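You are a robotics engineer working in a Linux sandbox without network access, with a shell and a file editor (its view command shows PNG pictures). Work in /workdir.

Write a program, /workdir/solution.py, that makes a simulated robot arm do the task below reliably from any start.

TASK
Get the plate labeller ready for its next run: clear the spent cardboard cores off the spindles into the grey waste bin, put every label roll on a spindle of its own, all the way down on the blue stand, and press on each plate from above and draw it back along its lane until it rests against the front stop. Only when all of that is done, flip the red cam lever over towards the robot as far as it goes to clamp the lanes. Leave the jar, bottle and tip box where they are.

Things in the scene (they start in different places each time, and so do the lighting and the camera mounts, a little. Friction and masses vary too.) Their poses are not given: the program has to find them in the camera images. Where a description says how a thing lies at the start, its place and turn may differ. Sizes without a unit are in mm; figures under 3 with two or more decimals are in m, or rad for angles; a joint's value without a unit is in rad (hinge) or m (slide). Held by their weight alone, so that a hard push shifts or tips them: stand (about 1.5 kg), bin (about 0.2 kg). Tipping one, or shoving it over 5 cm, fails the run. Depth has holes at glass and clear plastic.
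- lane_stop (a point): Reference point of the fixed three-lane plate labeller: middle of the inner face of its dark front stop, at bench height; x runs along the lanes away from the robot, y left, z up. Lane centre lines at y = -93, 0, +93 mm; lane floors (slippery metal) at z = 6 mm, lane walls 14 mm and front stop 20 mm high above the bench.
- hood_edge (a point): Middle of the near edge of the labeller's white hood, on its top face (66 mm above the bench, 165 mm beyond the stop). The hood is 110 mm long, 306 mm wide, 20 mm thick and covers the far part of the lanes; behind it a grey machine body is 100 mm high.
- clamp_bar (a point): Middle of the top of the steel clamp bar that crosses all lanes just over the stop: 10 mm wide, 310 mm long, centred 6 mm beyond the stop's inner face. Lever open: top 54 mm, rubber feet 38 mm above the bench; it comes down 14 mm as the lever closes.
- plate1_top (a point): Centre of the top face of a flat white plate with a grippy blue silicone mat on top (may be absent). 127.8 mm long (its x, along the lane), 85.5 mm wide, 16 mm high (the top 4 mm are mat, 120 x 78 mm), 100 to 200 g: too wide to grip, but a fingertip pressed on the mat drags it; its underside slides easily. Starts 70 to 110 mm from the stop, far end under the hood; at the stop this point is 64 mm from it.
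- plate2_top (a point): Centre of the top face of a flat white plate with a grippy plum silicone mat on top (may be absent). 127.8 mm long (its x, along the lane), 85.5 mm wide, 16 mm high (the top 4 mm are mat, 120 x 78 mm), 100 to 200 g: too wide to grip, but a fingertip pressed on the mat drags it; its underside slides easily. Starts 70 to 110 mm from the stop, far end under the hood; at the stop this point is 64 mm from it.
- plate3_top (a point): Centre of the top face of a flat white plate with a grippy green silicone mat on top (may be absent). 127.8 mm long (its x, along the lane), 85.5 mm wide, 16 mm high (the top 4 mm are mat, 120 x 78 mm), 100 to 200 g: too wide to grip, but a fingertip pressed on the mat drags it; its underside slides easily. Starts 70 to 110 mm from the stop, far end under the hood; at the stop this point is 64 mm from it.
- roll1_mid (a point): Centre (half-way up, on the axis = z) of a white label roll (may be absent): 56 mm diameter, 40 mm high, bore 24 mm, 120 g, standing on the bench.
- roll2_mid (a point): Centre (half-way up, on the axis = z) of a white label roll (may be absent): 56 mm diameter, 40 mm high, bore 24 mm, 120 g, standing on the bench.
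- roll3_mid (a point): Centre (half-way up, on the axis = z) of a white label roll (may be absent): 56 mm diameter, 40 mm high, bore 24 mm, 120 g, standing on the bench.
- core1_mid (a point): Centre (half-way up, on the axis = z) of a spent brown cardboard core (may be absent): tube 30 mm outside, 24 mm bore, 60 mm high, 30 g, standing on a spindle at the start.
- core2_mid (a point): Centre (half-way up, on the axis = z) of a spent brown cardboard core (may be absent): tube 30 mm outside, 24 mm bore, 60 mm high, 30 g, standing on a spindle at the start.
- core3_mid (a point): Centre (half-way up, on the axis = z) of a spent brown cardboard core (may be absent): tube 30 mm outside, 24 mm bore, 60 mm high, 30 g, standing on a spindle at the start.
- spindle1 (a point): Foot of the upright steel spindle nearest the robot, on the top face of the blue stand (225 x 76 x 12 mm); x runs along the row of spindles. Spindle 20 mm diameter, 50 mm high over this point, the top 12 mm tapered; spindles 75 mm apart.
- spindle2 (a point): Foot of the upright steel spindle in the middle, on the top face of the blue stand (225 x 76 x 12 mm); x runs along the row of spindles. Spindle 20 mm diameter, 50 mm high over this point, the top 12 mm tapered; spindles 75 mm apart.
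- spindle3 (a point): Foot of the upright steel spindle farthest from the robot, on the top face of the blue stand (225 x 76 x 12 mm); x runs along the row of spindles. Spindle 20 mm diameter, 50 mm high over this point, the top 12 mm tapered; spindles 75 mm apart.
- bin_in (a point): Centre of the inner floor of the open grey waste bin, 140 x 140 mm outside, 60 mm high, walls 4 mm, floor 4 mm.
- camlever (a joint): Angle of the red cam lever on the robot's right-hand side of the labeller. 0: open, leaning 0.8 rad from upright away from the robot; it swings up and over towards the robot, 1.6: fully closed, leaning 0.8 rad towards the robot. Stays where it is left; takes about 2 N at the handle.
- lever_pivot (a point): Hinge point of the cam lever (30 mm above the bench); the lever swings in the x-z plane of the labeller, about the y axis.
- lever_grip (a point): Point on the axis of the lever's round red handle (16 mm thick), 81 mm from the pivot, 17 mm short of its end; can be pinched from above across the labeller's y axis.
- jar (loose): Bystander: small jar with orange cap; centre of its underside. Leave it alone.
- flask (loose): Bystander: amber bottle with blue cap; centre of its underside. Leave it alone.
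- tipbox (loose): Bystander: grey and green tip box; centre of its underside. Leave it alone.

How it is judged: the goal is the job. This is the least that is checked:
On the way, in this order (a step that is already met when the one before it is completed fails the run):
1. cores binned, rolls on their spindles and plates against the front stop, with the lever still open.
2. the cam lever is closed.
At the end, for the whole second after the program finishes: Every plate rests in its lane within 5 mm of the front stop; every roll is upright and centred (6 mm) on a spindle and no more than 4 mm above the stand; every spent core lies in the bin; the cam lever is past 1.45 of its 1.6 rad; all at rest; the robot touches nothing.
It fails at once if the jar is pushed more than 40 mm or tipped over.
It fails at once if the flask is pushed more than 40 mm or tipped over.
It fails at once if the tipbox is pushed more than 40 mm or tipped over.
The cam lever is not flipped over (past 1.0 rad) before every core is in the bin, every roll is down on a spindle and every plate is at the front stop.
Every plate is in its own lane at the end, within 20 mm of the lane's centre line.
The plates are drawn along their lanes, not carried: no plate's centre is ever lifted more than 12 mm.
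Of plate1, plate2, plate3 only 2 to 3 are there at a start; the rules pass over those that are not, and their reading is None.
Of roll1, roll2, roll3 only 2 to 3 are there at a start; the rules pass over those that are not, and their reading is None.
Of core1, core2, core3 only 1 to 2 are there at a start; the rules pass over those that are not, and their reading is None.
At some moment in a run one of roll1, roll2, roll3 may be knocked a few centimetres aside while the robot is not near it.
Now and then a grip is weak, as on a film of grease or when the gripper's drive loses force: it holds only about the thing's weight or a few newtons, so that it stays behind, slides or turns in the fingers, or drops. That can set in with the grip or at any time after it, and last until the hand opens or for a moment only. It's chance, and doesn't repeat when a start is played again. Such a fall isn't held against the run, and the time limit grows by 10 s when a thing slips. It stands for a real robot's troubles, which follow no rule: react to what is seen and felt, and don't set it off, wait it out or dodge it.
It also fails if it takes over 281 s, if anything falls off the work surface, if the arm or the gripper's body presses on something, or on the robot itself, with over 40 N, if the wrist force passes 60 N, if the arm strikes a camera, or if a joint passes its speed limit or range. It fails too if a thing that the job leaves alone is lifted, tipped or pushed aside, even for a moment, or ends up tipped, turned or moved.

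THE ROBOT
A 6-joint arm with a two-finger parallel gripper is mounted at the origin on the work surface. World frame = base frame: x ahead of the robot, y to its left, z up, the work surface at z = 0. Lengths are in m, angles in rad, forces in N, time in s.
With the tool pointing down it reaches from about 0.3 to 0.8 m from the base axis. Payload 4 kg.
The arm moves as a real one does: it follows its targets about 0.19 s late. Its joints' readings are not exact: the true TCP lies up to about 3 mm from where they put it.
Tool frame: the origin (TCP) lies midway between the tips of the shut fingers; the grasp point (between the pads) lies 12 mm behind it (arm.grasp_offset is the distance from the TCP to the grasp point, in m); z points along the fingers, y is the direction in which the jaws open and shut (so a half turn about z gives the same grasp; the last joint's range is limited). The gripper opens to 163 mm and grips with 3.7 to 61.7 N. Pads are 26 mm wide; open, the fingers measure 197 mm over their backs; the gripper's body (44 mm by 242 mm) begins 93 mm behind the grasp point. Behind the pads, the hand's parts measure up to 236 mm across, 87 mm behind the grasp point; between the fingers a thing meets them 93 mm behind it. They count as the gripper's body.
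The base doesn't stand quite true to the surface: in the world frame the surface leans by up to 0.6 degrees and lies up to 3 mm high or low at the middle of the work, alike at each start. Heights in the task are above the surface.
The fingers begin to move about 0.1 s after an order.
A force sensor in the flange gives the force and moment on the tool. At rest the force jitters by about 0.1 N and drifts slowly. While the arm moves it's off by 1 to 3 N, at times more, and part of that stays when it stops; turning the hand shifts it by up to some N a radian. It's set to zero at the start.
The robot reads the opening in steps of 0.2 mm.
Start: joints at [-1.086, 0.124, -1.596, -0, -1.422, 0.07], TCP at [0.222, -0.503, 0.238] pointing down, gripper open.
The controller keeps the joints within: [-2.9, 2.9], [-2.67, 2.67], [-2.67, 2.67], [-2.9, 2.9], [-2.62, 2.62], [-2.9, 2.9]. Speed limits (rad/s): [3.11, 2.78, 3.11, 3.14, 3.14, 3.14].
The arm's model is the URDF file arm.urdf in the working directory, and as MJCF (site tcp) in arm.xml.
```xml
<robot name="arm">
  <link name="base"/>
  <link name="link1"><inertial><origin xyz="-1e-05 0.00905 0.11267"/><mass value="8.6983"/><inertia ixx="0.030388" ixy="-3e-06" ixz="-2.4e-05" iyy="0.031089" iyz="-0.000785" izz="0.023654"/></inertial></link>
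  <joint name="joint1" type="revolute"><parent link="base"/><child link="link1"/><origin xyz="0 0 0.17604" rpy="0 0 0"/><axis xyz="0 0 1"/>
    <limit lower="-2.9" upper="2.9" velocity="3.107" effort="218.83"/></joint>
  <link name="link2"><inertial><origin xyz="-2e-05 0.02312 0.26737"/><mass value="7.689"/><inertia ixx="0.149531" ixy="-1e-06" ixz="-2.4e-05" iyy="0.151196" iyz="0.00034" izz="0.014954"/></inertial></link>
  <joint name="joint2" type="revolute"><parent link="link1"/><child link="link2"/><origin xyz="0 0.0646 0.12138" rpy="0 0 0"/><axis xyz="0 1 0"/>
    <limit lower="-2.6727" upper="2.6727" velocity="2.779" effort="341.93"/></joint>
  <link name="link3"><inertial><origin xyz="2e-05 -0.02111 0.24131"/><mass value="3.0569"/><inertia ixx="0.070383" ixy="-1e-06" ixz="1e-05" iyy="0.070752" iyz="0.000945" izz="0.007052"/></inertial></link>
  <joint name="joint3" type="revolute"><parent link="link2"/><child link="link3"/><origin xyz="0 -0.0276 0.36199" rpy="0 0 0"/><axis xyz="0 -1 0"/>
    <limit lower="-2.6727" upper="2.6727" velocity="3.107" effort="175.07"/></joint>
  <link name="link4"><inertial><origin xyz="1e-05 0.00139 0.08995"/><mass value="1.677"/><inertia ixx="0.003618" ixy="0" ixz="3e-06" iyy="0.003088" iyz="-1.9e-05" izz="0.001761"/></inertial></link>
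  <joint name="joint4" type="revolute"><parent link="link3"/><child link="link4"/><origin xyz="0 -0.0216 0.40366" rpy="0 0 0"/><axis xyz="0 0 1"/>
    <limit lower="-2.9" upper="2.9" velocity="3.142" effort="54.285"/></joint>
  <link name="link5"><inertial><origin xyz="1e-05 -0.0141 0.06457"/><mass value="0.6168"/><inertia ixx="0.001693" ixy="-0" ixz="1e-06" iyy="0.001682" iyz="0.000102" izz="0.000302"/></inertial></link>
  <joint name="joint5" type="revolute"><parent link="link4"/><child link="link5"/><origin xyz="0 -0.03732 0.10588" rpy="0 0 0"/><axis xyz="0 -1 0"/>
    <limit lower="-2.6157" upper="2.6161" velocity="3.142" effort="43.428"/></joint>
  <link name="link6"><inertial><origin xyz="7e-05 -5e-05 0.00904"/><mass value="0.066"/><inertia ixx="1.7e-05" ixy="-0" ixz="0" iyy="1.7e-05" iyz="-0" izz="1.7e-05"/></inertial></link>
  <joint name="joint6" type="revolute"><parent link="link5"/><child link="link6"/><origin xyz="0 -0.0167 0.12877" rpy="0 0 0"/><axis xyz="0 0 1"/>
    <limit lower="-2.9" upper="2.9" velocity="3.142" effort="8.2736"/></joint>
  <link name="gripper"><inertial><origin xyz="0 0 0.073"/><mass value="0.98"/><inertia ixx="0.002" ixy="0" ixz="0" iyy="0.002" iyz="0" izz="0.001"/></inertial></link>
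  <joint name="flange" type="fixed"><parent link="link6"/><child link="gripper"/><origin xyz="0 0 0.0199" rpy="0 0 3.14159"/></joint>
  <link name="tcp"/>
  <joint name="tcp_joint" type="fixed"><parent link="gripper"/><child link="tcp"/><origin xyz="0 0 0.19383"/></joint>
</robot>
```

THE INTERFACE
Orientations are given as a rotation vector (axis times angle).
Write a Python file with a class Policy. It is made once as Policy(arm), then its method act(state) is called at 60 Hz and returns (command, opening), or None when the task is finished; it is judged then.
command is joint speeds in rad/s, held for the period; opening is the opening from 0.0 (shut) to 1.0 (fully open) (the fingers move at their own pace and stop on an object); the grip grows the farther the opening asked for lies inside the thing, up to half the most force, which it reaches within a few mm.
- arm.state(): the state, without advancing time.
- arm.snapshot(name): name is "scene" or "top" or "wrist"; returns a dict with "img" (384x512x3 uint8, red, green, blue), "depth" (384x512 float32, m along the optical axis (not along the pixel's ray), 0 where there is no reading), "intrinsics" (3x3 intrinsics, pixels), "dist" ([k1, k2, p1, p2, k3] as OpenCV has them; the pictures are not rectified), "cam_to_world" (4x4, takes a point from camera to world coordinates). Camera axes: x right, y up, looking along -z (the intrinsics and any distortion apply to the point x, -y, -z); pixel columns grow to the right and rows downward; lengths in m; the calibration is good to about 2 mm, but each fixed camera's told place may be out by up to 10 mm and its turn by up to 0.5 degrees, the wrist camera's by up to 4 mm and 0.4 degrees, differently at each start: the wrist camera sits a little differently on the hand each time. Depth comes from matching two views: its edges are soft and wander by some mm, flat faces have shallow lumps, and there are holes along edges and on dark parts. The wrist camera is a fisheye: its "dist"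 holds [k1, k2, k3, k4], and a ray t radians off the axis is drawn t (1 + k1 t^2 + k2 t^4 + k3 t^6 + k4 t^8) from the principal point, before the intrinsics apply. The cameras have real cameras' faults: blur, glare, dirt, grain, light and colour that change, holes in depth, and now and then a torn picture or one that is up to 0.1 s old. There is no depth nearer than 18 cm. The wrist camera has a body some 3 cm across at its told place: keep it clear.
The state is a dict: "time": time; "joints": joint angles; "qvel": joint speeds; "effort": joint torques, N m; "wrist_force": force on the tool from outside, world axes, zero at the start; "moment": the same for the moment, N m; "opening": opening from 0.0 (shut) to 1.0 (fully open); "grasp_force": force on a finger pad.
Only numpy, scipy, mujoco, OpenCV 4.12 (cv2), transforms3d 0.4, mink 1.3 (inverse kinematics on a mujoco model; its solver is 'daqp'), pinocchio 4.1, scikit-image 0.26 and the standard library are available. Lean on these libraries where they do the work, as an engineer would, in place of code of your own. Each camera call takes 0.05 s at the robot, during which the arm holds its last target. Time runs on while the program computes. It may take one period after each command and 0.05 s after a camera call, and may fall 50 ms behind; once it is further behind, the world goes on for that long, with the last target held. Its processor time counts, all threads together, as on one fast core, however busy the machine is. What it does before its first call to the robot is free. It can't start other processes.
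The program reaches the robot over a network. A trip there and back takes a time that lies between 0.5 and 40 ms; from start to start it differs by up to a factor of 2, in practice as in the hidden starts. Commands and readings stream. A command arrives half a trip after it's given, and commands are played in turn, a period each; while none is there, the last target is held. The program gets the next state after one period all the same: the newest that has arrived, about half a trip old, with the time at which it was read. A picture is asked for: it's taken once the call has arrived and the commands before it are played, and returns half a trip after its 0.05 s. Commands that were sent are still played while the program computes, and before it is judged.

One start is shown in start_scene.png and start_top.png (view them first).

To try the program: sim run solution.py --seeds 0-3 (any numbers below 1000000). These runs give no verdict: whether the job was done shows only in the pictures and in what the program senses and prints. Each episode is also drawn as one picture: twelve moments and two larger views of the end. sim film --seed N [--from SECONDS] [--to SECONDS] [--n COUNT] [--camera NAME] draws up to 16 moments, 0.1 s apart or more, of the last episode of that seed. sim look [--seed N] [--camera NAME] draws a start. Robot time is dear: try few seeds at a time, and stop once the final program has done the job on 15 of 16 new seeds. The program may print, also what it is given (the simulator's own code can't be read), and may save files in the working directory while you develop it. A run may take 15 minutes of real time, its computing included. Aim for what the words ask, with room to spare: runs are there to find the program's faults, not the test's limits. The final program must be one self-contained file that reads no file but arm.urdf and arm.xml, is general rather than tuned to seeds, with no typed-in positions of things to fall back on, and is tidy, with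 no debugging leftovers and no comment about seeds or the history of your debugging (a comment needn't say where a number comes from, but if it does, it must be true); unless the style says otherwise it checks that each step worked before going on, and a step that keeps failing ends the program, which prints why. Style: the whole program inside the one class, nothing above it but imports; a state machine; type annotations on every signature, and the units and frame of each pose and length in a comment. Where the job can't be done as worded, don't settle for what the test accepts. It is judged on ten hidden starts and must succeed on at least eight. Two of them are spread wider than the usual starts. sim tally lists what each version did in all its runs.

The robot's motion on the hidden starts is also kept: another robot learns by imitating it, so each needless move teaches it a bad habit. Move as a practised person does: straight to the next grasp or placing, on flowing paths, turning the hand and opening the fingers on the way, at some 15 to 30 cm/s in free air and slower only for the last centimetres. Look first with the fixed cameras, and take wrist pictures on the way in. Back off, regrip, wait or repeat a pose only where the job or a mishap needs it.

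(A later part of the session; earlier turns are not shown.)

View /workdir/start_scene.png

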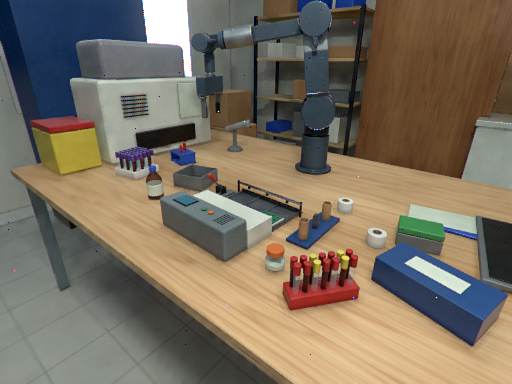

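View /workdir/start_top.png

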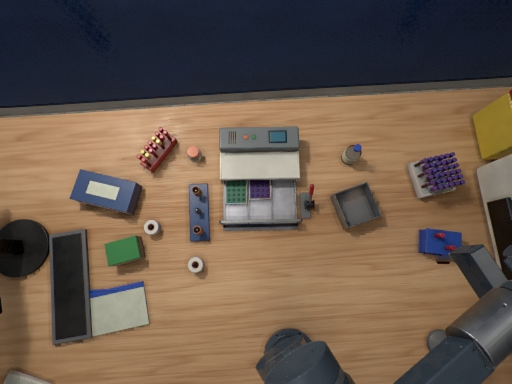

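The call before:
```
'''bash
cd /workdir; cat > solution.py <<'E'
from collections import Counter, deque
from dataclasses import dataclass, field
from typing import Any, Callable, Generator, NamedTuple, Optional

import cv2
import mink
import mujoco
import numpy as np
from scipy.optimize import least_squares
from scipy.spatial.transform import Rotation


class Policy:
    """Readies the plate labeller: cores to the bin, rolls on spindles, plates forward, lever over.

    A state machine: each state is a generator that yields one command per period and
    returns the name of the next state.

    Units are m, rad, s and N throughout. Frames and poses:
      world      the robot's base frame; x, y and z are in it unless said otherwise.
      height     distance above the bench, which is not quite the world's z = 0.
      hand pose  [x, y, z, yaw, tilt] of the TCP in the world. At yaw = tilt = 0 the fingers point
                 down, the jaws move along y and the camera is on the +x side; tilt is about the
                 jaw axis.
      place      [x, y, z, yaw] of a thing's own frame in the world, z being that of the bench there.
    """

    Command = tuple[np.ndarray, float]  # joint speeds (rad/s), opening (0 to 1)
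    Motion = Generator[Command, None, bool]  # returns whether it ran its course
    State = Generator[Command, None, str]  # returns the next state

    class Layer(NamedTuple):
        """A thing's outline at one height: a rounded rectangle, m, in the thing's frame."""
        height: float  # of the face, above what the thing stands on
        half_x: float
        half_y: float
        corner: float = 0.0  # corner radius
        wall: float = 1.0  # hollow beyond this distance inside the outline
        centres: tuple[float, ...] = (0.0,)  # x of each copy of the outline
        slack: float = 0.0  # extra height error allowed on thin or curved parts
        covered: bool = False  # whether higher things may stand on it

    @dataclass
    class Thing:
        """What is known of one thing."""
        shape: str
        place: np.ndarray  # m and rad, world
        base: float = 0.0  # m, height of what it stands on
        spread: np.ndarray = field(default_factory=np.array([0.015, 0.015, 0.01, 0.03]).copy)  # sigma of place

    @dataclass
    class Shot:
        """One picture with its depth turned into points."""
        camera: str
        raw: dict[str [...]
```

        due = [thing for thing in self.loose if "core" in thing.shape] or self.loose
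        thing = due[int(np.argmin([np.linalg.norm(t.place[:2] - self.lead[:2]) for t in due]))]
        self.loose.remove(thing)
        is_roll = "roll" in thing.shape
        width = self.ROLL_WIDTH if is_roll else self.CORE_WIDTH
        grip = {"roll": 0.010, "core": 0.028, "lying core": 0.005, "lying roll": 0.014}[thing.shape]  # m above base
        lying = thing.shape.startswith("lying")
        thing.spread[:2] = np.maximum(thing.spread[:2], 0.006)
        start = self.stand.place[3] + (self._wrap(thing.place[3] - self.stand.place[3], np.pi) if lying else 0.0)
        thing.place[3] = start
        self.gap = width + 0.030
        turn, planned, sightings = 0.0, np.full(2, np.inf), 0

        def aim() -> np.ndarray:
            nonlocal turn, planned
            if np.linalg.norm(thing.place[:2] - planned) > 0.015:
                planned = thing.place[:2].copy()
                pose = self._at(thing, 0, 0, thing.base + grip)
                turn = self._free_turn(pose, self.gap, 0.3 if lying else np.pi / 2)
            return self._at(thing, 0, 0, thing.base + grip, turn)

        def look() -> bool:
            nonlocal sightings
            sightings += self._see(self._shoot("wrist"), thing, 0.025 if sightings > 1 else 0.08)
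            return sightings > 0 or np.linalg.norm(self.hand[:2] - thing.place[:2]) > 0.03

        if not ((yield from self._reach(aim, look)) and sightings):
            self._failed(f"could not reach a {thing.shape}")
            self.missing = "roll" if is_roll else "core"
            return "choose"
        if not (yield from self._grip(width, self.FIRM)):
            self._failed(f"no hold on a {thing.shape}")
            yield from self._let_go(width + 0.030, 0.08)
            self.loose.append(thing)
            return "choose"
        self.held, self.hang = thing, grip
        if not (yield from self._move(self._raised(0.05), self.NEAR)):
            return self._lost()
        return "mount roll" if is_roll else "bin core"

    def _mount_roll(self) -> State:
        """Lowers the held roll over a free spindle and sees that it is down on the stand."""
        free = [i for i, content in enumerate(self.spindles) if content is None]
        if not free:
            raise self.GiveUp("no spindle is free for the roll")
        index = free[int(np.argmin([np.linalg.norm(self._at(self.stand, self.SPINDLES[i])[:2] - self.lead[:2])
                                    for i in free]))]
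        turn = self._free_turn(self._at(self.stand, self.SPINDLES[index], 0, self.STAND_TOP + self.hang), 0.076, 0.5)

        def pose(underside: float) -> np.ndarray:
            """Hand pose with the roll's underside at this height (m) on the spindle's axis."""
            return self._at(self.stand, self.SPINDLES[index], 0, underside + self.hang, turn)

        if not (yield from self._travel(pose(self.SPINDLE_TOP + 0.035), short=0.03)):
            return self._lost()
        self._see_stand(self._shoot("wrist"))
        if not (yield from self._travel(pose(self.SPINDLE_TOP + 0.035))):
            return self._lost()
        while True:
            self.gap = self.held_width - self.LIGHT  # a blocked roll slides in the fingers instead of jamming
            down = yield from self._move(pose(self.SPINDLE_TOP + 0.004), 0.09)
            self._tare()
            down = down and (yield from self._move(pose(self.SPINDLE_TOP - 0.012), self.SLOW, 8.0))
            down = down and (yield from self._move(pose(self.STAND_TOP + 0.001), 0.09, 8.0))
            down = down and (yield from self._settle(8.0))
            if down or not self._holding() or self.hand[2] < pose(self.SPINDLE_TOP - 0.018)[2]:
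                break
            self._failed("the roll caught on its spindle")
            self.gap = self.held_width - self.FIRM
            yield from self._move(pose(self.SPINDLE_TOP + 0.035), 0.09)
            yield from self._settle()
            self._disturb(self.stand)
            self._see_stand(self._shoot("wrist"))
        self._disturb(self.stand)
        yield from self._let_go(0.076, 0.085, 0.045)
        self._see_stand(self._shoot("wrist"))
        if self.spindles[index] != "roll":
            self._failed("the roll is not down on its spindle")
            self.missing = "roll"
        return "choose"

    def _lost(self) -> str:
        """Notes that the held thing did not get to its place."""
        self.missing = "roll" if "roll" in self.held.shape else "core"
        self.held, self.hang = None, 0.0
        self._failed(f"lost hold of a {self.missing}")
        return "search"

    def _search(self) -> State:
        """Finds the thing that was lost."""
        raise self.GiveUp("todo")
        yield

    def _draw_plate(self) -> State:
        """Presses the shut fingers on a plate's mat and draws the plate to the front stop."""
        lane = next(iter(self.plates))
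        turn = self._free_turn(self._at(self.labeller, self.HOOD_X - 0.025, lane, self.PLATE_TOP), 0.0, 0.6, False)
        room = self.FINGER_HALF_WIDTH * (np.cos(turn) + abs(np.sin(turn))) + 0.004  # m from TCP to bar or hood
        first, last = self.HOOD_X - room, self.BAR_X + room  # m, range of the TCP along the lane

        def press_x() -> float:
            """Where to press (m, labeller x): as far from the hood now as from the bar at the end."""
            return min(first, (first + last + self.plates[lane]) / 2)

        def aim() -> np.ndarray:
            above = 0.005 if self.mat_fix is None else self.mat_fix + 0.002
            return self._at(self.labeller, press_x(), lane, self.PLATE_TOP + above, turn)

        def look() -> bool:
            self._see_lanes(self._shoot("wrist"))
            return True

        self.gap = 0.0
        looks = 2 if self.mat_fix is None else 0
        pressed = yield from self._reach(aim, look, drop=0.065, looks=looks, settle=False)
        pressed = pressed and (yield from self._touch(self._at(self.labeller, press_x(), lane, self.PLATE_TOP)))
        if pressed:
            yield from self._drag(self.plates[lane], press_x() - last)
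        yield from self._let_go(0.0, 0.065, 0.028)
        seen = self._see_lanes(self._shoot("wrist"))
        if lane not in seen:
            yield from self._settle()
            seen = self._see_lanes(self._shoot("wrist"))
        if lane in seen and self.plates[lane] < 0.003:
            del self.plates[lane]
        else:
            self._failed(f"the plate in lane {self.LANES.index(lane) + 1} from the left is not at the stop")
        return "choose"

    def _close_lever(self) -> State:
        """Pinches the handle, swings it over to its stop and sees that it stays there."""
        def pose(lean: float) -> np.ndarray:
            """Hand pose that holds the handle at this lean (rad)."""
            height = self.PIVOT_HEIGHT + self.LEVER_ARM * np.cos(lean) - self.GRASP_BACK
            return self._at(self.lever, self.LEVER_ARM * np.sin(lean), 0, height)

        def aim() -> np.ndarray:
            return pose(self.lean)

        def look() -> bool:
            self._see_lever(self._shoot("wrist"))
            return True

        self.gap = 0.046
        self.lever.place[2:] = self.labeller.place[2:]
        if (yield from self._reach(aim, look, drop=0.075)) and (yield from self._grip(self.HANDLE_WIDTH, self.LIGHT)):
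            self._tare()
            for lean in np.arange(self.lean, -self.LEVER_LEAN - 0.07, -0.02):
                ending = lean < -self.LEVER_LEAN + 0.12
                if not (yield from self._move(pose(lean), 0.03 if ending else 0.13, 30.0)):
                    break
            yield from self._settle(30.0)
        self.lean = None
        yield from self._let_go(0.046, 0.07)
        yield from self._settle()
        for _ in range(self.TRIES):
            if self._see_lever(self._shoot("wrist")):
                break
        else:
            raise self.GiveUp("the lever's handle is not to be seen")
        if self.lean < -self.LEVER_LEAN + 0.08:
            return "done"
        self._failed("the lever is not fully closed")
        return "close lever"

    # ---------------------------------------------------------------- motion

    def _tool(self) -> np.ndarray:
        """4x4, tool to world (m), as read."""
        return self.actual.get_transform_frame_to_world("tcp", "site").as_matrix()

    def _tick(self) -> Command:
        """The command that takes the arm to the smoothed lead."""
        self.leads.append(self.lead.copy())
        pose = self.blend @ np.array(self.leads)
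        turn = Rotation.from_euler("ZYX", [pose[3], pose[4], np.pi]).as_matrix()
        self.task.set_target(mink.SE3.from_rotation_and_translation(mink.SO3.from_matrix(turn), pose[:3]))
        speeds = mink.solve_ik(self.target, [self.task], self.DT, "daqp", 1e-6, limits=self.limits)
        self.target.integrate_inplace(speeds, self.DT)
        return speeds, float(np.clip(self.gap / self.STROKE, 0.0, 1.0))

    def _halt(self) -> None:
        """Calls off the motion under way: the hand is to stay where it is."""
        self.lead = self.hand.copy()
        self.leads.extend([self.hand] * self.BLEND)

    def _tare(self) -> None:
        self.rest_force = np.median(self.forces, axis=0)

    def _push(self) -> np.ndarray:
        """Contact force on the hand since the last tare, N, world."""
        return np.mean(list(self.forces)[-3:], axis=0) - self.rest_force

    def _holding(self) -> bool:
        return self.now["grasp_force"] > 0.05 and self.now["opening"] * self.STROKE > self.held_width - 0.005

    def _upset(self, limit: float) -> bool:
        """Whether the contact force has passed the limit (N), which halts the hand, or the held thing is gone."""
        if np.linalg.norm(self._push()) > limit:
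            self._halt()
            return True
        return self.held is not None and not self._holding()

    def _move(self, goal: np.ndarray, speed: float, limit: float = np.inf, short: float = 0.0) -> Motion:
        """Runs the lead straight to a hand pose, or to `short` (m) of it; the next move blends in."""
        while True:
            step = goal - self.lead
            distance = np.linalg.norm(step[:3])
            periods = max(distance / speed, np.abs(step[3:]).max() / self.TURN_RATE) / self.DT
            if periods < 1e-3 or distance < short:
                return True
            self.lead = self.lead + step / max(round(periods), 1)
            yield self._tick()
            if self._upset(limit):
                return False

    def _settle(self, limit: float = np.inf) -> Motion:
        """Lets the hand catch up with the lead."""
        for _ in range(50):
            if np.abs(self.hand - self.lead)[:3].max() < 0.0015 and np.ptp(self.leads, axis=0).max() < 1e-4:
                break
            yield self._tick()
            if self._upset(limit):
                return False
        return True

    def _wait(self, seconds: float) -> Motion:
        for _ in range(round(seconds / self.DT)):
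            yield self._tick()
        return True

    def _raised(self, rise: float) -> np.ndarray:
        """The lead's hand pose, `rise` (m) higher."""
        return self.lead + [0, 0, rise, 0, 0]

    def _travel(self, goal: np.ndarray, short: float = 0.0) -> Motion:
        """Goes straight over to a hand pose, or to `short` (m) of it, on a taut arch above what is in the way."""
        share = np.linspace(0, 1, 25)
        route = self.lead + share[:, None] * (goal - self.lead)
        length = np.linalg.norm(goal[:2] - self.lead[:2])
        floor = self._safe_z(route[:, :2]) if length > 0.01 else route[:, 2]
        route[:, 2] = np.maximum(route[:, 2], floor)
        if not (yield from self._move(route[0], self.NEAR)):
            return False
        at = 0
        while at < len(route) - 1:
            slopes = (route[at + 1:, 2] - route[at, 2]) / (share[at + 1:] - share[at])
            at += 1 + int(np.flatnonzero(slopes > slopes.max() - 1e-6)[-1])
            rest = short - length * (1 - share[at])
            if not (yield from self._move(route[at], self.FAST, short=rest)):
                return False
            if rest > 0:
                break
        return True

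    def _reach(self, aim: Callable[[], np.ndarray], look: Callable[[], bool], drop: float = 0.1,
               looks: int = 3, settle: bool = True) -> Motion:
        """Travels to `drop` (m) above the hand pose aim() and comes down on it, with look() on the way."""
        def above(rise: float) -> np.ndarray:
            return aim() + [0, 0, rise, 0, 0]

        def corrected() -> bool:
            """Looks, and moves the descent sideways onto the new aim, back up first if that is far off."""
            if not look():
                return False
            self.lead[:2] = aim()[:2]
            return True

        if looks:
            if not ((yield from self._travel(above(drop), short=0.05)) and look()):
                return False
        if not (yield from self._travel(above(drop))):
            return False
        if looks > 1:
            if not ((yield from self._move(above(drop - 0.045), 0.13)) and corrected()):
                return False
        self._tare()
        if not (yield from self._move(above(0.018), 0.13, self.BUMP)):
            return False
        if looks > 2 and not corrected():
            return False
        if not (yield from self._move(aim(), 0.07, self.BUMP)):
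            return False
        return not settle or (yield from self._settle(self.BUMP))

    def _grip(self, width: float, squeeze: float) -> Motion:
        """Closes on a thing of this width (m), `squeeze` (m) inside it."""
        self.gap = width - squeeze
        steady = 0
        for _ in range(48):
            yield self._tick()
            self.held_width = self.now["opening"] * self.STROKE
            steady = steady + 1 if self.now["grasp_force"] > 2.0 and abs(self.held_width - width) < 0.004 else 0
            if steady > 4:
                return True
        return False

    def _let_go(self, gap: float, rise: float, until: float = 0.015) -> Motion:
        """Opens to `gap` (m) and heads up by `rise` (m); returns when the hand has risen by `until` (m)."""
        opens = gap > self.gap
        self.gap, self.held, self.hang = gap, None, 0.0
        if opens:
            yield from self._wait(0.1)
        level = self.lead[2] + until
        yield from self._move(self._raised(rise), self.NEAR)
        for _ in range(40):
            if self.hand[2] > level:
                break
            yield self._tick()
        return True

    def _touch(self, mat: np.ndarray) -> Motion:
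        """Creeps down until the fingertips meet the mat, which is seen at this hand pose."""
        for _ in range(120):
            self.lead[2] = max(self.lead[2] - self.TOUCH * self.DT, mat[2] - 0.010)
            yield self._tick()
            if self.now["grasp_force"] > 0.4 or self._push()[2] > 5.0:
                self._halt()
                if self.hand[2] > mat[2] + 0.008:
                    return False
                self.mat_fix = self.hand[2] - mat[2]
                self.lead[2] -= 0.0010
                self.leads.extend([self.lead.copy()] * self.BLEND)
                return True
        return False

    def _drag(self, gap: float, stroke: float) -> Motion:
        """Draws the pressed plate over its gap (m) to the stop, the fingers moving `stroke` (m) at most."""
        back = -self._at(self.labeller, 1.0)[:2] + self.labeller.place[:2]  # unit vector, world
        start = self.lead[:2].copy()
        stroke = min(stroke, gap + 0.012)
        for _ in range(360):
            done = (self.lead[:2] - start) @ back
            self.lead[:2] += back * min((0.10 if done < gap - 0.006 else 0.025) * self.DT, stroke - done)
            press = 2 * self.now["grasp_force"]  # N, shared by the two fingertips
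            self.lead[2] += 0.0002 * np.clip(press - 7.0, -7.0, 15.0) * self.DT
            yield self._tick()
            drawn = (self.hand[:2] - start) @ back
            resistance = -self._push()[:2] @ back
            if resistance > self.BUMP or (drawn > gap - 0.005 and resistance > max(4.5, 0.65 * press)):
                self._halt()
                return True
            if drawn > stroke - 0.001:
                break
        return False

    # ---------------------------------------------------------------- geometry

    @staticmethod
    def _wrap(angle: float, period: float) -> float:
        return (angle + period / 2) % period - period / 2

    @staticmethod
    def _axes(yaw: float) -> np.ndarray:
        """2x2, takes (x, y) from a frame with this yaw (rad) to the world's directions."""
        return np.array([[np.cos(yaw), -np.sin(yaw)], [np.sin(yaw), np.cos(yaw)]])

    def _at(self, thing: Thing, x: float = 0.0, y: float = 0.0, height: float = 0.0, turn: float = 0.0) -> np.ndarray:
        """Hand pose at x, y, height (m) in the thing's frame, turned from it by `turn` (rad)."""
        place = thing.place
        return np.array([*(place[:2] + self._axes(place[3]) @ (x, y)), place[2] + height, place[3] + turn, 0.0])

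    def _local(self, place: np.ndarray, points: np.ndarray) -> np.ndarray:
        """x, y (m) of world points in the frame of a place or a hand pose."""
        return (points[..., :2] - place[:2]) @ self._axes(place[3])

    def _cells(self, points: np.ndarray) -> tuple[np.ndarray, np.ndarray]:
        """Height map indices of world points (m)."""
        cells = ((points[..., :2] - self.top_fix - self.MAP_ORIGIN) / self.MAP_CELL).astype(int)
        return cells[..., 0].clip(0, self.MAP_SIZE[0] - 1), cells[..., 1].clip(0, self.MAP_SIZE[1] - 1)

    def _obstacles(self, lowest: float) -> np.ndarray:
        """Rows of world x, y and height (m) that outline everything higher than `lowest` (m)."""
        cells = np.argwhere(self.relief > lowest)
        rows = [np.c_[self.MAP_ORIGIN + self.top_fix + (cells + 0.5) * self.MAP_CELL, self.relief[tuple(cells.T)]]]
        angles = np.linspace(0, 2 * np.pi, 24)
        circle = np.c_[np.cos(angles), np.sin(angles)]
        rounds = [(thing.place, 0.028, thing.base + 0.056) for thing in self.loose]
        rounds += [(self._at(self.stand, x), 0.028 if content == "roll" else 0.015,
                    0.072 if content == "core" else self.SPINDLE_TOP)
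                   for x, content in zip(self.SPINDLES, self.spindles)]
        rows += [np.c_[centre[:2] + radius * circle, np.full(len(circle), top)] for centre, radius, top in rounds]
        return np.vstack(rows).astype(np.float32)

    def _safe_z(self, track: np.ndarray) -> np.ndarray:
        """Lowest world z (m) at which the TCP may pass each world x, y of the track."""
        things = self._obstacles(0.03)
        near = np.all((things[:, :2] > track.min(0) - 0.14) & (things[:, :2] < track.max(0) + 0.14), axis=1)
        things = things[near]
        distance = np.hypot(things[:, 0] - track[:, :1], things[:, 1] - track[:, 1:])
        reach = max(self.gap, self.now["opening"] * self.STROKE) / 2 + self.FINGER_THICK + 0.015
        fingers = np.where(distance < reach, things[:, 2], 0.0).max(1, initial=0.03) + self.hang
        body = np.where(distance < self.BODY_HALF_Y + 0.02, things[:, 2], 0.0).max(1, initial=0.0) - self.BODY_BACK
        return self.stand.place[2] + np.maximum(fingers, body) + self.HEADROOM

    def _free_turn(self, pose: np.ndarray, gap: float, most: float, fingers: bool = True) -> float:
        """The least turn (rad, up to `most`) from a hand pose that leaves the hand, open by `gap` (m), room."""
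        height = pose[2] - self.stand.place[2]
        things = self._obstacles(height - 0.002)
        things = things[np.linalg.norm(things[:, :2] - pose[:2], axis=1) < 0.16]
        tall = things[things[:, 2] > height + self.BODY_BACK - 0.012]
        low = things[np.linalg.norm(things[:, :2] - pose[:2], axis=1) > 0.0285] if fingers else things[:0]
        turns = np.linspace(-most, most, 2 * int(np.ceil(most / 0.15)) + 1)
        merits = []
        for turn in turns:
            turned = pose + [0, 0, 0, turn, 0]
            body = np.abs(self._local(turned, tall)) - (self.BODY_HALF_X, self.BODY_HALF_Y)
            jaws = np.abs(self._local(turned, low)) - (self.FINGER_HALF_WIDTH, gap / 2 + self.FINGER_THICK)
            room = np.vstack([body, jaws]).max(1).min(initial=0.014)  # m; more is of no use
            merits.append(room - 0.002 * abs(turn))
        return float(turns[np.argmax(merits)])

    # ---------------------------------------------------------------- cameras

    def _shoot(self, camera: str) -> Shot:
        """Takes a picture and measures each pixel's height above the bench."""
        raw = self.arm.snapshot(camera)
        pose = raw["cam_to_world"] @ np.diag([1.0, -1.0, -1.0, 1.0])
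        drift = np.zeros(4)
        if camera == "wrist":
            self._calibrate_mount(raw, pose)
            if self.mount_fixes:
                pose[:3, 3] += self._tool()[:3, :3] @ np.median(self.mount_fixes, axis=0)
            if len(self.hands) > 1:  # the picture may be a little old
                drift = 0.04 * np.abs(self.hands[-1] - self.hands[0])[:4] / (self.DT * (len(self.hands) - 1))
                drift[:2] = np.hypot(*drift[:2]) + 0.05 * drift[3]
        else:
            pose[:2, 3] += self.top_fix
        if camera not in self.rays:
            self.rays[camera] = self._pixel_rays(raw)
        depth = np.where(raw["depth"] > 0, raw["depth"], np.float32(np.nan))
        points = cv2.transform(self.rays[camera] * depth[..., None], pose[:3].astype(np.float32))
        bench = self._fit_bench(points[::4, ::4].reshape(-1, 3), pose[:2, 3], 0.3 if camera == "wrist" else 0.6)
        height = cv2.transform(points, np.array([[-bench[0], -bench[1], 1.0, -bench[2]]], np.float32))
        return self.Shot(camera, raw, pose, points, height, bench, drift)

    @staticmethod
    def _pixel_rays(raw: dict[str, Any]) -> np.ndarray:
        """Each pixel's ray in the camera frame, scaled to unit depth; NaN at the fisheye's rim."""
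        rows, columns = raw["depth"].shape
        pixels = np.mgrid[:columns, :rows].T.reshape(-1, 1, 2).astype(float)
        lens = cv2.fisheye if len(raw["dist"]) == 4 else cv2
        rays = lens.undistortPoints(pixels, raw["intrinsics"], np.asarray(raw["dist"], float)).reshape(rows, columns, 2)
        rays[np.linalg.norm(rays, axis=2) > 1.8] = np.nan
        return np.dstack([rays, np.ones((rows, columns))]).astype(np.float32)

    def _fit_bench(self, points: np.ndarray, centre: np.ndarray, radius: float) -> np.ndarray:
        """Plane z = (x, y, 1) @ result of the bench within `radius` of the world x, y `centre`; m."""
        points = points[(np.abs(points[:, 2]) < 0.04) & (np.linalg.norm(points[:, :2] - centre, axis=1) < radius)]
        if self.labeller is not None:
            x, y = self._local(self.labeller.place, points).T
            points = points[(x < -0.04) | (np.abs(y) > 0.17)]
        if len(points) < 30:
            return np.zeros(3)
        basis = np.c_[points[:, :2], np.ones(len(points))]
        plane = np.array([0.0, 0.0, np.percentile(points[:, 2], 40)])
        for band in (0.009, 0.006, 0.004, 0.0035):
            on = np.abs(points[:, 2] - basis @ plane) < band
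            plane = np.linalg.lstsq(basis[on], points[on, 2], rcond=None)[0]
        return plane

    @staticmethod
    def _rectify(raw: dict[str, Any], pose: np.ndarray, image: np.ndarray, grid: np.ndarray,
                 size: tuple[int, int]) -> np.ndarray:
        """Resamples an image on a flat grid whose point (column, row) is at grid @ (column, row, 1), m, world."""
        to_camera = pose[:3, :3].T @ (grid - np.outer(pose[:3, 3], (0, 0, 1)))
        lens = cv2.fisheye if len(raw["dist"]) == 4 else cv2
        maps = lens.initUndistortRectifyMap(raw["intrinsics"], np.asarray(raw["dist"], float),
                                            np.linalg.inv(to_camera), np.eye(3), size, cv2.CV_32FC1)
        return cv2.remap(image, *maps, cv2.INTER_LINEAR, borderValue=0)

    @staticmethod
    def _peak(scores: np.ndarray) -> np.ndarray:
        """Index of an array's maximum, to a fraction of a cell."""
        index = np.unravel_index(np.argmax(scores), scores.shape)
        peak = np.array(index, float)
        for axis, at in enumerate(index):
            if 0 < at < scores.shape[axis] - 1:
                before, top, after = scores[index[:axis] + (slice(at - 1, at + 2),) + index[axis + 1:]]
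                peak[axis] += 0.5 * (after - before) / max(2 * top - before - after, 1e-9)
        return peak

    def _calibrate_mount(self, raw: dict[str, Any], pose: np.ndarray) -> None:
        """Finds the wrist camera's true place on the hand from where it shows the open pads' dark tips."""
        gap = self.now["opening"] * self.STROKE
        if len(self.mount_fixes) >= 9 or self.held or gap < 0.06 or abs(gap - self.gap) > 0.0005:
            return
        tool = self._tool()
        camera = np.linalg.inv(tool) @ pose  # camera to tool
        if self.mount_fixes:
            camera = self.told_mount
        self.told_mount = camera
        eye = camera[:3, 3]
        shade = np.log(cv2.cvtColor(raw["img"], cv2.COLOR_RGB2GRAY).astype(np.float32) + 20)
        cell, half, span = 0.0005, 60, 16  # m; cells to each side of the outline's template, and of the search
        equations, shifts = [], []
        for side in (-1, 1):
            tip = np.array([0.0, side * gap / 2])  # m, tool frame, as are the outline's points
            front, rear = tip + (self.PAD_CORNER, 0), tip - (self.PAD_CORNER, 0)
            away_front, away_rear = ((p - eye[:2]) / np.linalg.norm(p - eye[:2]) for p in (front, rear))
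            outline = [(front + (0, side * 0.007), front), (front, front + 0.010 * away_front),
                       (rear + (0.007, side * 0.004), rear), (rear, rear + 0.018 * away_rear)]
            template = np.zeros((2 * half + 1, 2 * half + 1), np.float32)
            for start, end in outline:
                along = (end - start) / np.linalg.norm(end - start)
                outward = side * np.array([-along[1], along[0]])
                for sign in (-1, 1):
                    ends = (np.array([start, end]) + sign * 0.0012 * outward - tip) / cell + half
                    cv2.line(template, *np.round(ends * 16).astype(int).tolist(), sign, shift=4)
            template[template > 0] /= np.count_nonzero(template > 0)
            template[template < 0] /= np.count_nonzero(template < 0)
            corner = tip - (half + span) * cell
            grid = np.array([[cell, 0, corner[0]], [0, cell, corner[1]], [0, 0, 0]])
            patch = self._rectify(raw, camera, shade, grid, (2 * (half + span) + 1,) * 2)
            contrast = cv2.matchTemplate(patch, template, cv2.TM_CCORR)
            if contrast.max() < 0.2:
                return
            shifts += list((self._peak(contrast)[::-1] - span) * cell)
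            slant = (tip - eye[:2]) / -eye[2]
            equations += [[-1, 0, slant[0]], [0, -1, slant[1]]]
        self.mount_fixes.append(np.linalg.lstsq(equations + [[0, 0, 0.3]], shifts + [0.0], rcond=None)[0])

    def _template(self, layer: Layer, cell: float) -> np.ndarray:
        """+1 on the layer's face and -1 in a band around it, centred on the middle of its copies."""
        if (layer, cell) not in self.templates:
            band = 0.012  # m
            centres = np.array(layer.centres) - np.mean(layer.centres)
            columns, rows = (int((reach + band) / cell) for reach in (centres.max() + layer.half_x, layer.half_y))
            y, x = np.mgrid[-rows:rows + 1, -columns:columns + 1] * cell
            x = np.abs(x[..., None] - centres).min(-1) - layer.half_x + layer.corner
            y = np.abs(y) - layer.half_y + layer.corner
            outside = np.hypot(x.clip(0), y.clip(0)) + np.maximum(x, y).clip(None, 0) - layer.corner
            outside = np.maximum(outside, -outside - layer.wall)
            self.templates[layer, cell] = (np.clip(-outside / cell, -1, 1) * (outside < band)).astype(np.float32)
        return self.templates[layer, cell]

    def _scores(self, shot: Shot, layers: tuple[Layer, ...], place: np.ndarray, base: float, span: np.ndarray,
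                yaws: np.ndarray, cell: float) -> tuple[np.ndarray, np.ndarray]:
        """How well the layers fit the shot (-1 to 1), and how much of them it shows (0 to 1).

        Both are indexed by yaw, y and x, for shifts from `place` of up to `span` cells (x, y) of `cell` (m) along
        the turned axes.
        """
        fit = np.zeros((len(yaws), 2 * span[1] + 1, 2 * span[0] + 1), np.float32)
        shown = np.zeros_like(fit)
        for layer in layers:
            level = base + layer.height
            excess = shot.height - np.float32(level)
            allowed = layer.slack + (0.0045 if shot.camera == "wrist" else 0.007 + 0.1 * min(layer.height, 0.04))
            evidence = np.clip((min(allowed, 0.55 * layer.height) - np.abs(excess)) * np.float32(500), -1, 1)
            evidence[np.isnan(excess) | (excess > (allowed if layer.covered else 0.05))] = 0
            template = self._template(layer, cell)
            weight = np.abs(template).sum() * len(layers)
            size = np.array(template.shape[::-1]) + 2 * span
            for i, yaw in enumerate(yaws):
                axes = self._axes(yaw)
                corner = place[:2] + axes @ ((np.mean(layer.centres), 0) - size // 2 * cell)
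                flat = np.vstack([np.c_[axes * cell, corner], (0, 0, 1)])
                grid = np.vstack([flat[:2], shot.bench @ flat + (0, 0, level)])
                patch = self._rectify(shot.raw, shot.pose, evidence, grid, tuple(size.tolist()))
                fit[i] += cv2.matchTemplate(patch, template, cv2.TM_CCORR) / weight
                if i == len(yaws) // 2:
                    shown += cv2.matchTemplate(np.abs(patch), np.abs(template), cv2.TM_CCORR) / weight
        return fit, shown

    def _match(self, shot: Shot, layers: tuple[Layer, ...], place: np.ndarray, base: float, reach: Any,
               turns: np.ndarray, cell: float) -> tuple[np.ndarray, float, float]:
        """Best place within `reach` (m) and `turns` (rad) of the given one, with its fit and the share shown."""
        span = np.ceil(np.broadcast_to(reach, 2) / cell).astype(int)
        fit, shown = self._scores(shot, layers, place, base, span, place[3] + turns, cell)
        best = np.unravel_index(np.argmax(fit), fit.shape)
        peaks = [self._peak(layer)[::-1] for layer in fit]
        spots = np.array([place[:2] + self._axes(place[3] + turn) @ (peak - span) * cell
                          for turn, peak in zip(turns, peaks)])
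        at = self._peak(cv2.GaussianBlur(fit.transpose(1, 2, 0), (3, 3), 0).reshape(-1, len(turns)).max(0))[0]
        x, y, turn = (np.interp(at, range(len(turns)), column) for column in (*spots.T, turns))
        if np.linalg.norm(spots[best[0]] - (x, y)) > 2 * cell:
            x, y = spots[best[0]]
        return np.array([x, y, shot.bench @ (x, y, 1), place[3] + turn]), float(fit[best]), float(shown[best])

    # ---------------------------------------------------------------- seeing

    def _read_scene(self, shot: Shot) -> Optional[str]:
        """Takes the whole layout from a top picture; returns what is wrong, if anything."""
        middle = np.array([*(self.MAP_ORIGIN + np.array(self.MAP_SIZE) * self.MAP_CELL / 2), 0.0, 0.0])
        found = {}
        for shape, extra, most in (("labeller", (), 0.8), ("stand", self.SHAPES["spindles"], 1.5), ("bin", (), 0.8)):
            layers = self.SHAPES[shape] + extra
            place = self._match(shot, layers, middle, 0, (0.4, 0.6), np.arange(-most, most + 0.01, 0.1), 0.006)[0]
            place, fit, _ = self._match(shot, layers, place, 0, 0.02, np.linspace(-0.1, 0.1, 9), 0.003)
            if fit < 0.5:
                return f"the {shape} is not to be seen"
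            found[shape] = self.Thing(shape, place)
        self.labeller, self.stand, self.bin = found.values()

        self.spindles = [self._spindle_content(shot, x) for x in self.SPINDLES]
        self.loose = self._find_rolls(shot)
        gaps = {lane: self._plate_gap(shot, lane) for lane in self.LANES}
        self.plates = {lane: gap for lane, gap in gaps.items() if gap is not None}
        handle = self._handle_points(shot)
        if len(handle) < 4:
            return "the lever is not to be seen"
        x, y, height = np.median(handle, axis=0)
        x -= (height - self.PIVOT_HEIGHT - 0.010) * np.tan(self.LEVER_LEAN)
        self.lever = self.Thing("lever", self._at(self.labeller, x, y)[:4])
        self.lever.spread[:2] = 0.006
        if len(self.loose) < 2 or len(self.plates) < 2 or "core" not in self.spindles:
            return "fewer rolls, plates or cores are to be seen than there must be"

        known = (shot.height < 0.2) & ~cv2.dilate((shot.height > 0.2).astype(np.uint8), np.ones((7, 7))).astype(bool)
        points, heights = shot.points[known], shot.height[known]
        for thing in self.loose:
            heights[np.linalg.norm(points[:, :2] - thing.place[:2], axis=1) < 0.036] = 0.0
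        on_stand = np.all(np.abs(self._local(self.stand.place, points)) < (0.1125, 0.038), axis=1)
        heights[on_stand] = self.STAND_TOP
        np.maximum.at(self.relief, self._cells(points), heights)
        self.relief = cv2.morphologyEx(self.relief, cv2.MORPH_CLOSE, np.ones((3, 3)))
        return None

    def _find_rolls(self, shot: Shot) -> list[Thing]:
        """The rolls that stand on the bench in a top picture."""
        cell = 0.004  # m
        span = (np.array(self.MAP_SIZE) * self.MAP_CELL / 2 / cell).astype(int)
        middle = np.array([*(self.MAP_ORIGIN + span * cell), 0.0, 0.0])
        fit = self._scores(shot, self.SHAPES["roll"], middle, 0, span, np.zeros(1), cell)[0][0]
        rolls = []
        for row, column in np.argwhere((fit > 0.55) & (fit == cv2.dilate(fit, np.ones((15, 15))))):
            place = middle + [*(((column, row) - span) * cell), 0, 0]
            place = self._match(shot, self.SHAPES["roll"], place, 0, 0.008, np.zeros(1), 0.002)[0]
            top = (np.linalg.norm(shot.points[..., :2] - place[:2], axis=2) < 0.028) & (shot.height > 0.03)
            if self._is_white(shot.raw["img"][top]):
                rolls.append(self.Thing("roll", place))
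        return rolls

    @staticmethod
    def _is_white(colours: np.ndarray) -> bool:
        colour = np.median(colours, axis=0)
        return bool(colour.min() > 0.65 * colour.max())

    def _around(self, shot: Shot, place: np.ndarray, half_x: float, half_y: float) -> np.ndarray:
        """Rows of x, y, height (m, in the frame of the place) of the points within half_x and half_y of it."""
        reach = np.hypot(half_x, half_y)
        near = cv2.inRange(shot.points, (*(place[:2] - reach), -0.05), (*(place[:2] + reach), 0.15)) > 0
        rows = np.c_[self._local(place, shot.points[near]), shot.height[near]]
        return rows[(np.abs(rows[:, 0]) < half_x) & (np.abs(rows[:, 1]) < half_y)]

    def _fuse(self, thing: Thing, place: np.ndarray, error: np.ndarray) -> None:
        """Weighs a sighting with this sigma (m, rad) against what was known; one far off means the thing has moved."""
        change = place - thing.place
        if np.linalg.norm(change[:2]) > 3 * np.hypot(thing.spread[0], error[0]):
            thing.spread[:2] = np.linalg.norm(change[:2])
        gain = thing.spread ** 2 / (thing.spread ** 2 + error ** 2)
        thing.place = thing.place + gain * change
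        thing.spread = thing.spread * np.sqrt(1 - gain)

    @staticmethod
    def _disturb(thing: Thing) -> None:
        """The thing may have been nudged."""
        thing.spread = np.hypot(thing.spread, (0.0015, 0.0015, 0.001, 0.005))

    def _see(self, shot: Shot, thing: Thing, reach: float = 0.035) -> bool:
        """Updates a thing's place from a wrist picture, looking within `reach` (m) of it."""
        turns = {"roll": 0.0, "core": 0.0, "labeller": 0.03, "stand": 0.04, "bin": 0.08}.get(thing.shape, 0.5)
        turns = np.linspace(-turns, turns, 5) if turns else np.zeros(1)
        cell = 0.0025 if thing.shape in ("labeller", "bin") else 0.0015  # m
        place, fit, shown = self._match(shot, self.SHAPES[thing.shape], thing.place, thing.base, reach, turns, cell)
        if shown < 0.3 or fit < 0.65 * shown:
            return False
        if any(np.linalg.norm(place[:2] - other.place[:2]) < 0.02 for other in self.loose):
            return False
        distance = np.linalg.norm(place[:2] - shot.pose[:2, 3])
        error = (0.0004 + 0.008 * distance) / shown
        self._fuse(thing, place, np.hypot([error, error, error, 0.006 / shown ** 2], shot.drift))
        return True

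    def _see_stand(self, shot: Shot) -> None:
        """Updates the stand and its spindles; the first sightings also correct all that the top camera saw."""
        before = self.stand.place.copy()
        if not self._see(shot, self.stand):
            return
        if not self.top_fixed:
            change = self.stand.place - before
            self.top_fix += change[:2]
            for thing in (self.labeller, self.bin, self.lever, *self.loose):
                thing.place[:2] += change[:2]
                thing.place[2] = shot.bench @ (*thing.place[:2], 1)
                thing.spread[:2] = 0.006
            self.top_fixed = self.stand.spread[0] < 0.002
        for i, x in enumerate(self.SPINDLES):
            if shot.drift[0] < 0.004 and not self.held:
                content = self._spindle_content(shot, x)
                self.spindles[i] = self.spindles[i] if content == "hidden" else content

    def _spindle_content(self, shot: Shot, x: float) -> Optional[str]:
        """What is on the spindle at x (m, stand frame): "roll" if fully down, "core", None, or it is "hidden"."""
        rows = self._around(shot, self._at(self.stand, x), 0.03, 0.03)
        radius, height = np.hypot(rows[:, 0], rows[:, 1]), rows[:, 2]
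        if shot.camera == "top":
            return "core" if np.count_nonzero((radius < 0.025) & (height > 0.035)) > 42 else None
        ring = height[(radius > 0.018) & (radius < 0.025)]
        if np.count_nonzero(radius < 0.017) < 50 or len(ring) < 50:
            return "hidden"
        if np.mean(np.abs(ring - self.STAND_TOP - self.ROLL_HEIGHT) < 0.004) > 0.7:
            return "roll"
        rim = (radius < 0.018) & (height > self.SPINDLE_TOP + 0.004) & (height < self.SPINDLE_TOP + 0.016)
        return "core" if np.count_nonzero(rim) > 12 else None

    def _cores_in_bin(self, shot: Shot, spot: np.ndarray) -> float:
        """Share of the bin's floor within 4 cm of a world x, y (m) that is covered."""
        rows = self._around(shot, self.bin.place, 0.058, 0.058)
        rows = rows[np.linalg.norm(rows[:, :2] - self._local(self.bin.place, spot), axis=1) < 0.04]
        return float(np.count_nonzero(rows[:, 2] > 0.016) / max(len(rows), 1))

    def _plate_gap(self, shot: Shot, lane: float) -> Optional[float]:
        """Gap (m) between the stop and the plate in the lane at this y (m), if one of its ends shows."""
        first, last = self.BAR_X + 0.012, self.HOOD_X - 0.006
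        rows = self._around(shot, self._at(self.labeller, (first + last) / 2, lane), (last - first) / 2, 0.030)
        rows = rows[rows[:, 2] < self.PLATE_TOP + 0.008]
        x, high = rows[:, 0] + (first + last) / 2, rows[:, 2] > 0.013
        gaps = np.arange(-0.008, 0.150, 0.0005)
        covered = np.abs(x - gaps[:, None] - self.PLATE_LENGTH / 2) < self.PLATE_LENGTH / 2
        agreement = (covered == high).sum(1)
        gap = float(np.median(gaps[agreement == agreement.max()]))
        end = gap if gap > first else gap + self.PLATE_LENGTH
        sides = [high[np.abs(x - end - side) < 0.004] for side in (-0.005, 0.005)]
        if min(map(len, sides)) < 8 or abs(sides[0].mean() - sides[1].mean()) < 0.6:
            return None
        return gap

    def _see_lanes(self, shot: Shot) -> list[float]:
        """Updates the labeller and the plates still to draw; returns the lanes whose plate was measured."""
        before = self.labeller.place.copy()
        self._see(shot, self.labeller, 0.025)
        self.lever.place[:2] += self.labeller.place[:2] - before[:2]
        gaps = {lane: self._plate_gap(shot, lane) for lane in self.plates if shot.drift[0] < 0.002}
        gaps = {lane: gap for lane, gap in gaps.items() if gap is not None}
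        self.plates.update(gaps)
        return list(gaps)

    def _handle_points(self, shot: Shot) -> np.ndarray:
        """Rows of x, y, height (m, labeller frame) of red points on the labeller's right."""
        red, green, blue = np.moveaxis(shot.raw["img"].astype(np.int16), 2, 0)
        picked = (red > 1.45 * np.maximum(green, blue)) & (shot.height > 0.06) & (shot.height < 0.14)
        rows = np.c_[self._local(self.labeller.place, shot.points[picked]), shot.height[picked]]
        return rows[(np.abs(rows[:, 0] - 0.075) < 0.15) & (np.abs(rows[:, 1] + 0.195) < 0.045)]

    def _see_lever(self, shot: Shot) -> bool:
        """Fits the handle: for the pivot's place while the lever is open, afterwards for its lean."""
        rows = self._around(shot, self.lever.place, 0.11, 0.016 + shot.drift[0])
        rows[:, 2] -= self.PIVOT_HEIGHT
        rows = rows[(np.abs(np.hypot(rows[:, 0], rows[:, 2]) - 0.074) < 0.022) & (rows[:, 2] > 0.032)]
        if len(rows) < 20:
            return False
        radius = self.HANDLE_WIDTH / 2

        def misfit(shift: np.ndarray, lean: float) -> np.ndarray:
            across = (rows[:, 0] - shift[0]) * np.cos(lean) - rows[:, 2] * np.sin(lean)
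            return np.hypot(across, rows[:, 1] - shift[1]) - radius

        def lean_misfit(unknown: np.ndarray) -> np.ndarray:
            return misfit(np.array([0.0, unknown[1]]), unknown[0])

        x, y, z = np.median(rows, axis=0)
        if self.lean == self.LEVER_LEAN:
            guess = [x - (z - radius) * np.tan(self.lean), y]
            shift = least_squares(misfit, guess, args=(self.lean,), loss="soft_l1", f_scale=0.001).x
            place = self._at(self.lever, *shift)[:4]
            place[2] = shot.bench @ (*place[:2], 1)
            self._fuse(self.lever, place, np.hypot([0.0015, 0.0015, 0.0015, 1.0], shot.drift))
        elif shot.drift[0] < 0.002:
            guess = [np.arctan2(x, z - radius), y]
            self.lean = float(least_squares(lean_misfit, guess, loss="soft_l1", f_scale=0.001).x[0])
        return True
E
cat > dev/off.py <<'E'
import sys; sys.path.insert(0,'/workdir'); sys.path.insert(0,'/workdir/dev')
from u import *
import time
from solution import Policy
cv2.setNumThreads(1)
class Arm:
    def snapshot(self,n): return self.s
def setstate(p,st):
    m=p.machine; p.machine=iter([]); p.hands.clear(); p.act(st); p.machine=m; p.gap=st['opening']*0.163
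def shoot(p,s,cam,st=None):
    p.arm.s=s
    if st is not None: setstate(p,st)
    return p._shoot(cam)
E
cat > dev/a.py <<'E'
from off import *
for i in range(8):
    d=load(f'data/s{i}.pkl'); p=Policy(Arm())
    for s in d['wrist']: w=shoot(p,s,'wrist',d['state'])
    print('seed',i,'mount',(np.array(p.mount_fixes)*1e3).round(1).tolist(),'bench raw',(plane(cloud(s))[0]@[0.27,-0.5,1]*1e3).round(1),(w.bench@[0.27,-0.5,1]*1e3).round(1))
    for s in d['top'][:2]:
        p=Policy(Arm()); t=time.process_time(); sh=shoot(p,s,'top',d['state']); t1=time.process_time(); r=p._read_scene(sh); t2=time.process_time()
        print(' ',r,round(t1-t,2),round(t2-t1,2),p.labeller.place,p.stand.place,p.bin.place,p.spindles,[t.place[:2] for t in p.loose],{k:round(v,4) for k,v in p.plates.items()},p.lever and p._local(p.labeller.place,p.lever.place))
        print('   n',[np.count_nonzero((np.hypot(*(r:=p._around(sh,p._at(p.stand,x),.03,.03))[:,:2].T)<0.025)&(r[:,2]>0.035)) for x in p.SPINDLES])
E
python dev/a.py
```

```text
seed 0 mount [[3.0, -0.8, 2.5], [3.0, -0.8, 2.5], [3.0, -0.8, 2.5]] bench raw -3.1 -5.6
  None 0.08 0.38 [ 0.5046 -0.0408  0.0001 -0.0847] [ 0.4964  0.2172  0.0021 -0.0104] [ 0.5247 -0.34   -0.0022 -0.1254] [None, 'core', None] [array([0.6785, 0.2501]), array([0.5143, 0.3679])] {0.093: 0.107, -0.093: 0.1025} [ 0.079 -0.189]
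   n [np.int64(17), np.int64(62), np.int64(24)]
  None 0.1 0.39 [ 0.5049 -0.0407  0.0002 -0.0854] [ 0.4955  0.2174  0.0021 -0.0124] [ 0.5249 -0.3402 -0.002  -0.1241] [None, 'core', None] [array([0.6779, 0.2495]), array([0.5149, 0.3683])] {0.093: 0.1065, -0.093: 0.1023} [ 0.0799 -0.1896]
   n [np.int64(18), np.int64(58), np.int64(23)]
seed 1 mount [[2.1, 3.0, 2.2], [2.1, 3.2, 2.0], [2.1, 3.0, 2.2]] bench raw -5.1 -7.1
  None 0.06 0.43 [ 0.4911 -0.0686 -0.0106  0.081 ] [ 0.5372  0.2204 -0.0065 -0.0433] [ 0.5208 -0.3948 -0.0151  0.1777] ['core', None, 'core'] [array([ 0.3602, -0.357 ]), array([0.3841, 0.34  ]), array([0.5078, 0.3819])] {0.093: 0.082, 0.0: 0.093} [ 0.0819 -0.1912]
   n [np.int64(58), np.int64(22), np.int64(60)]
  None 0.08 0.41 [ 0.4917 -0.0684 -0.0106  0.0819] [ 0.5359  0.2201 -0.0065 -0.02  ] [ 0.5205 -0.3947 -0.0149  0.265 ] ['core', None, 'core'] [array([ 0.3616, -0.3571]), array([0.3838, 0.3392]), array([0.5089, 0.3819])] {0.093: 0.0825, 0.0: 0.0935} [ 0.0765 -0.1899]
   n [np.int64(55), np.int64(28), np.int64(55)]
seed 2 mount [[3.5, -0.6, 0.8], [3.6, -0.6, 0.8], [3.5, -0.6, 0.8]] bench raw -3.7 -4.5
  None 0.06 0.44 [ 0.4681 -0.1036  0.0023 -0.0719] [ 0.5028  0.1354  0.0044 -0.0599] [ 0.5159 -0.4222  0.0004 -0.0464] ['core', None, None] [array([ 0.373 , -0.2956]), array([0.5688, 0.3206]), array([0.3413, 0.3255])] {0.093: 0.091, 0.0: 0.0808, -0.093: 0.0935} [ 0.0518 -0.1922]
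   n [np.int64(52), np.int64(22), np.int64(21)]
Traceback (most recent call last):
  File "/workdir/dev/a.py", line 8, in <module>
    print(' ',r,round(t1-t,2),round(t2-t1,2),p.labeller.place,p.stand.place,p.bin.place,p.spindles,[t.place[:2] for t in p.loose],{k:round(v,4) for k,v in p.plates.items()},p.lever and p._local(p.labeller.place,p.lever.place))
                                             ^^^^^^^^^^^^^^^^
AttributeError: 'NoneType' object has no attribute 'place'
```

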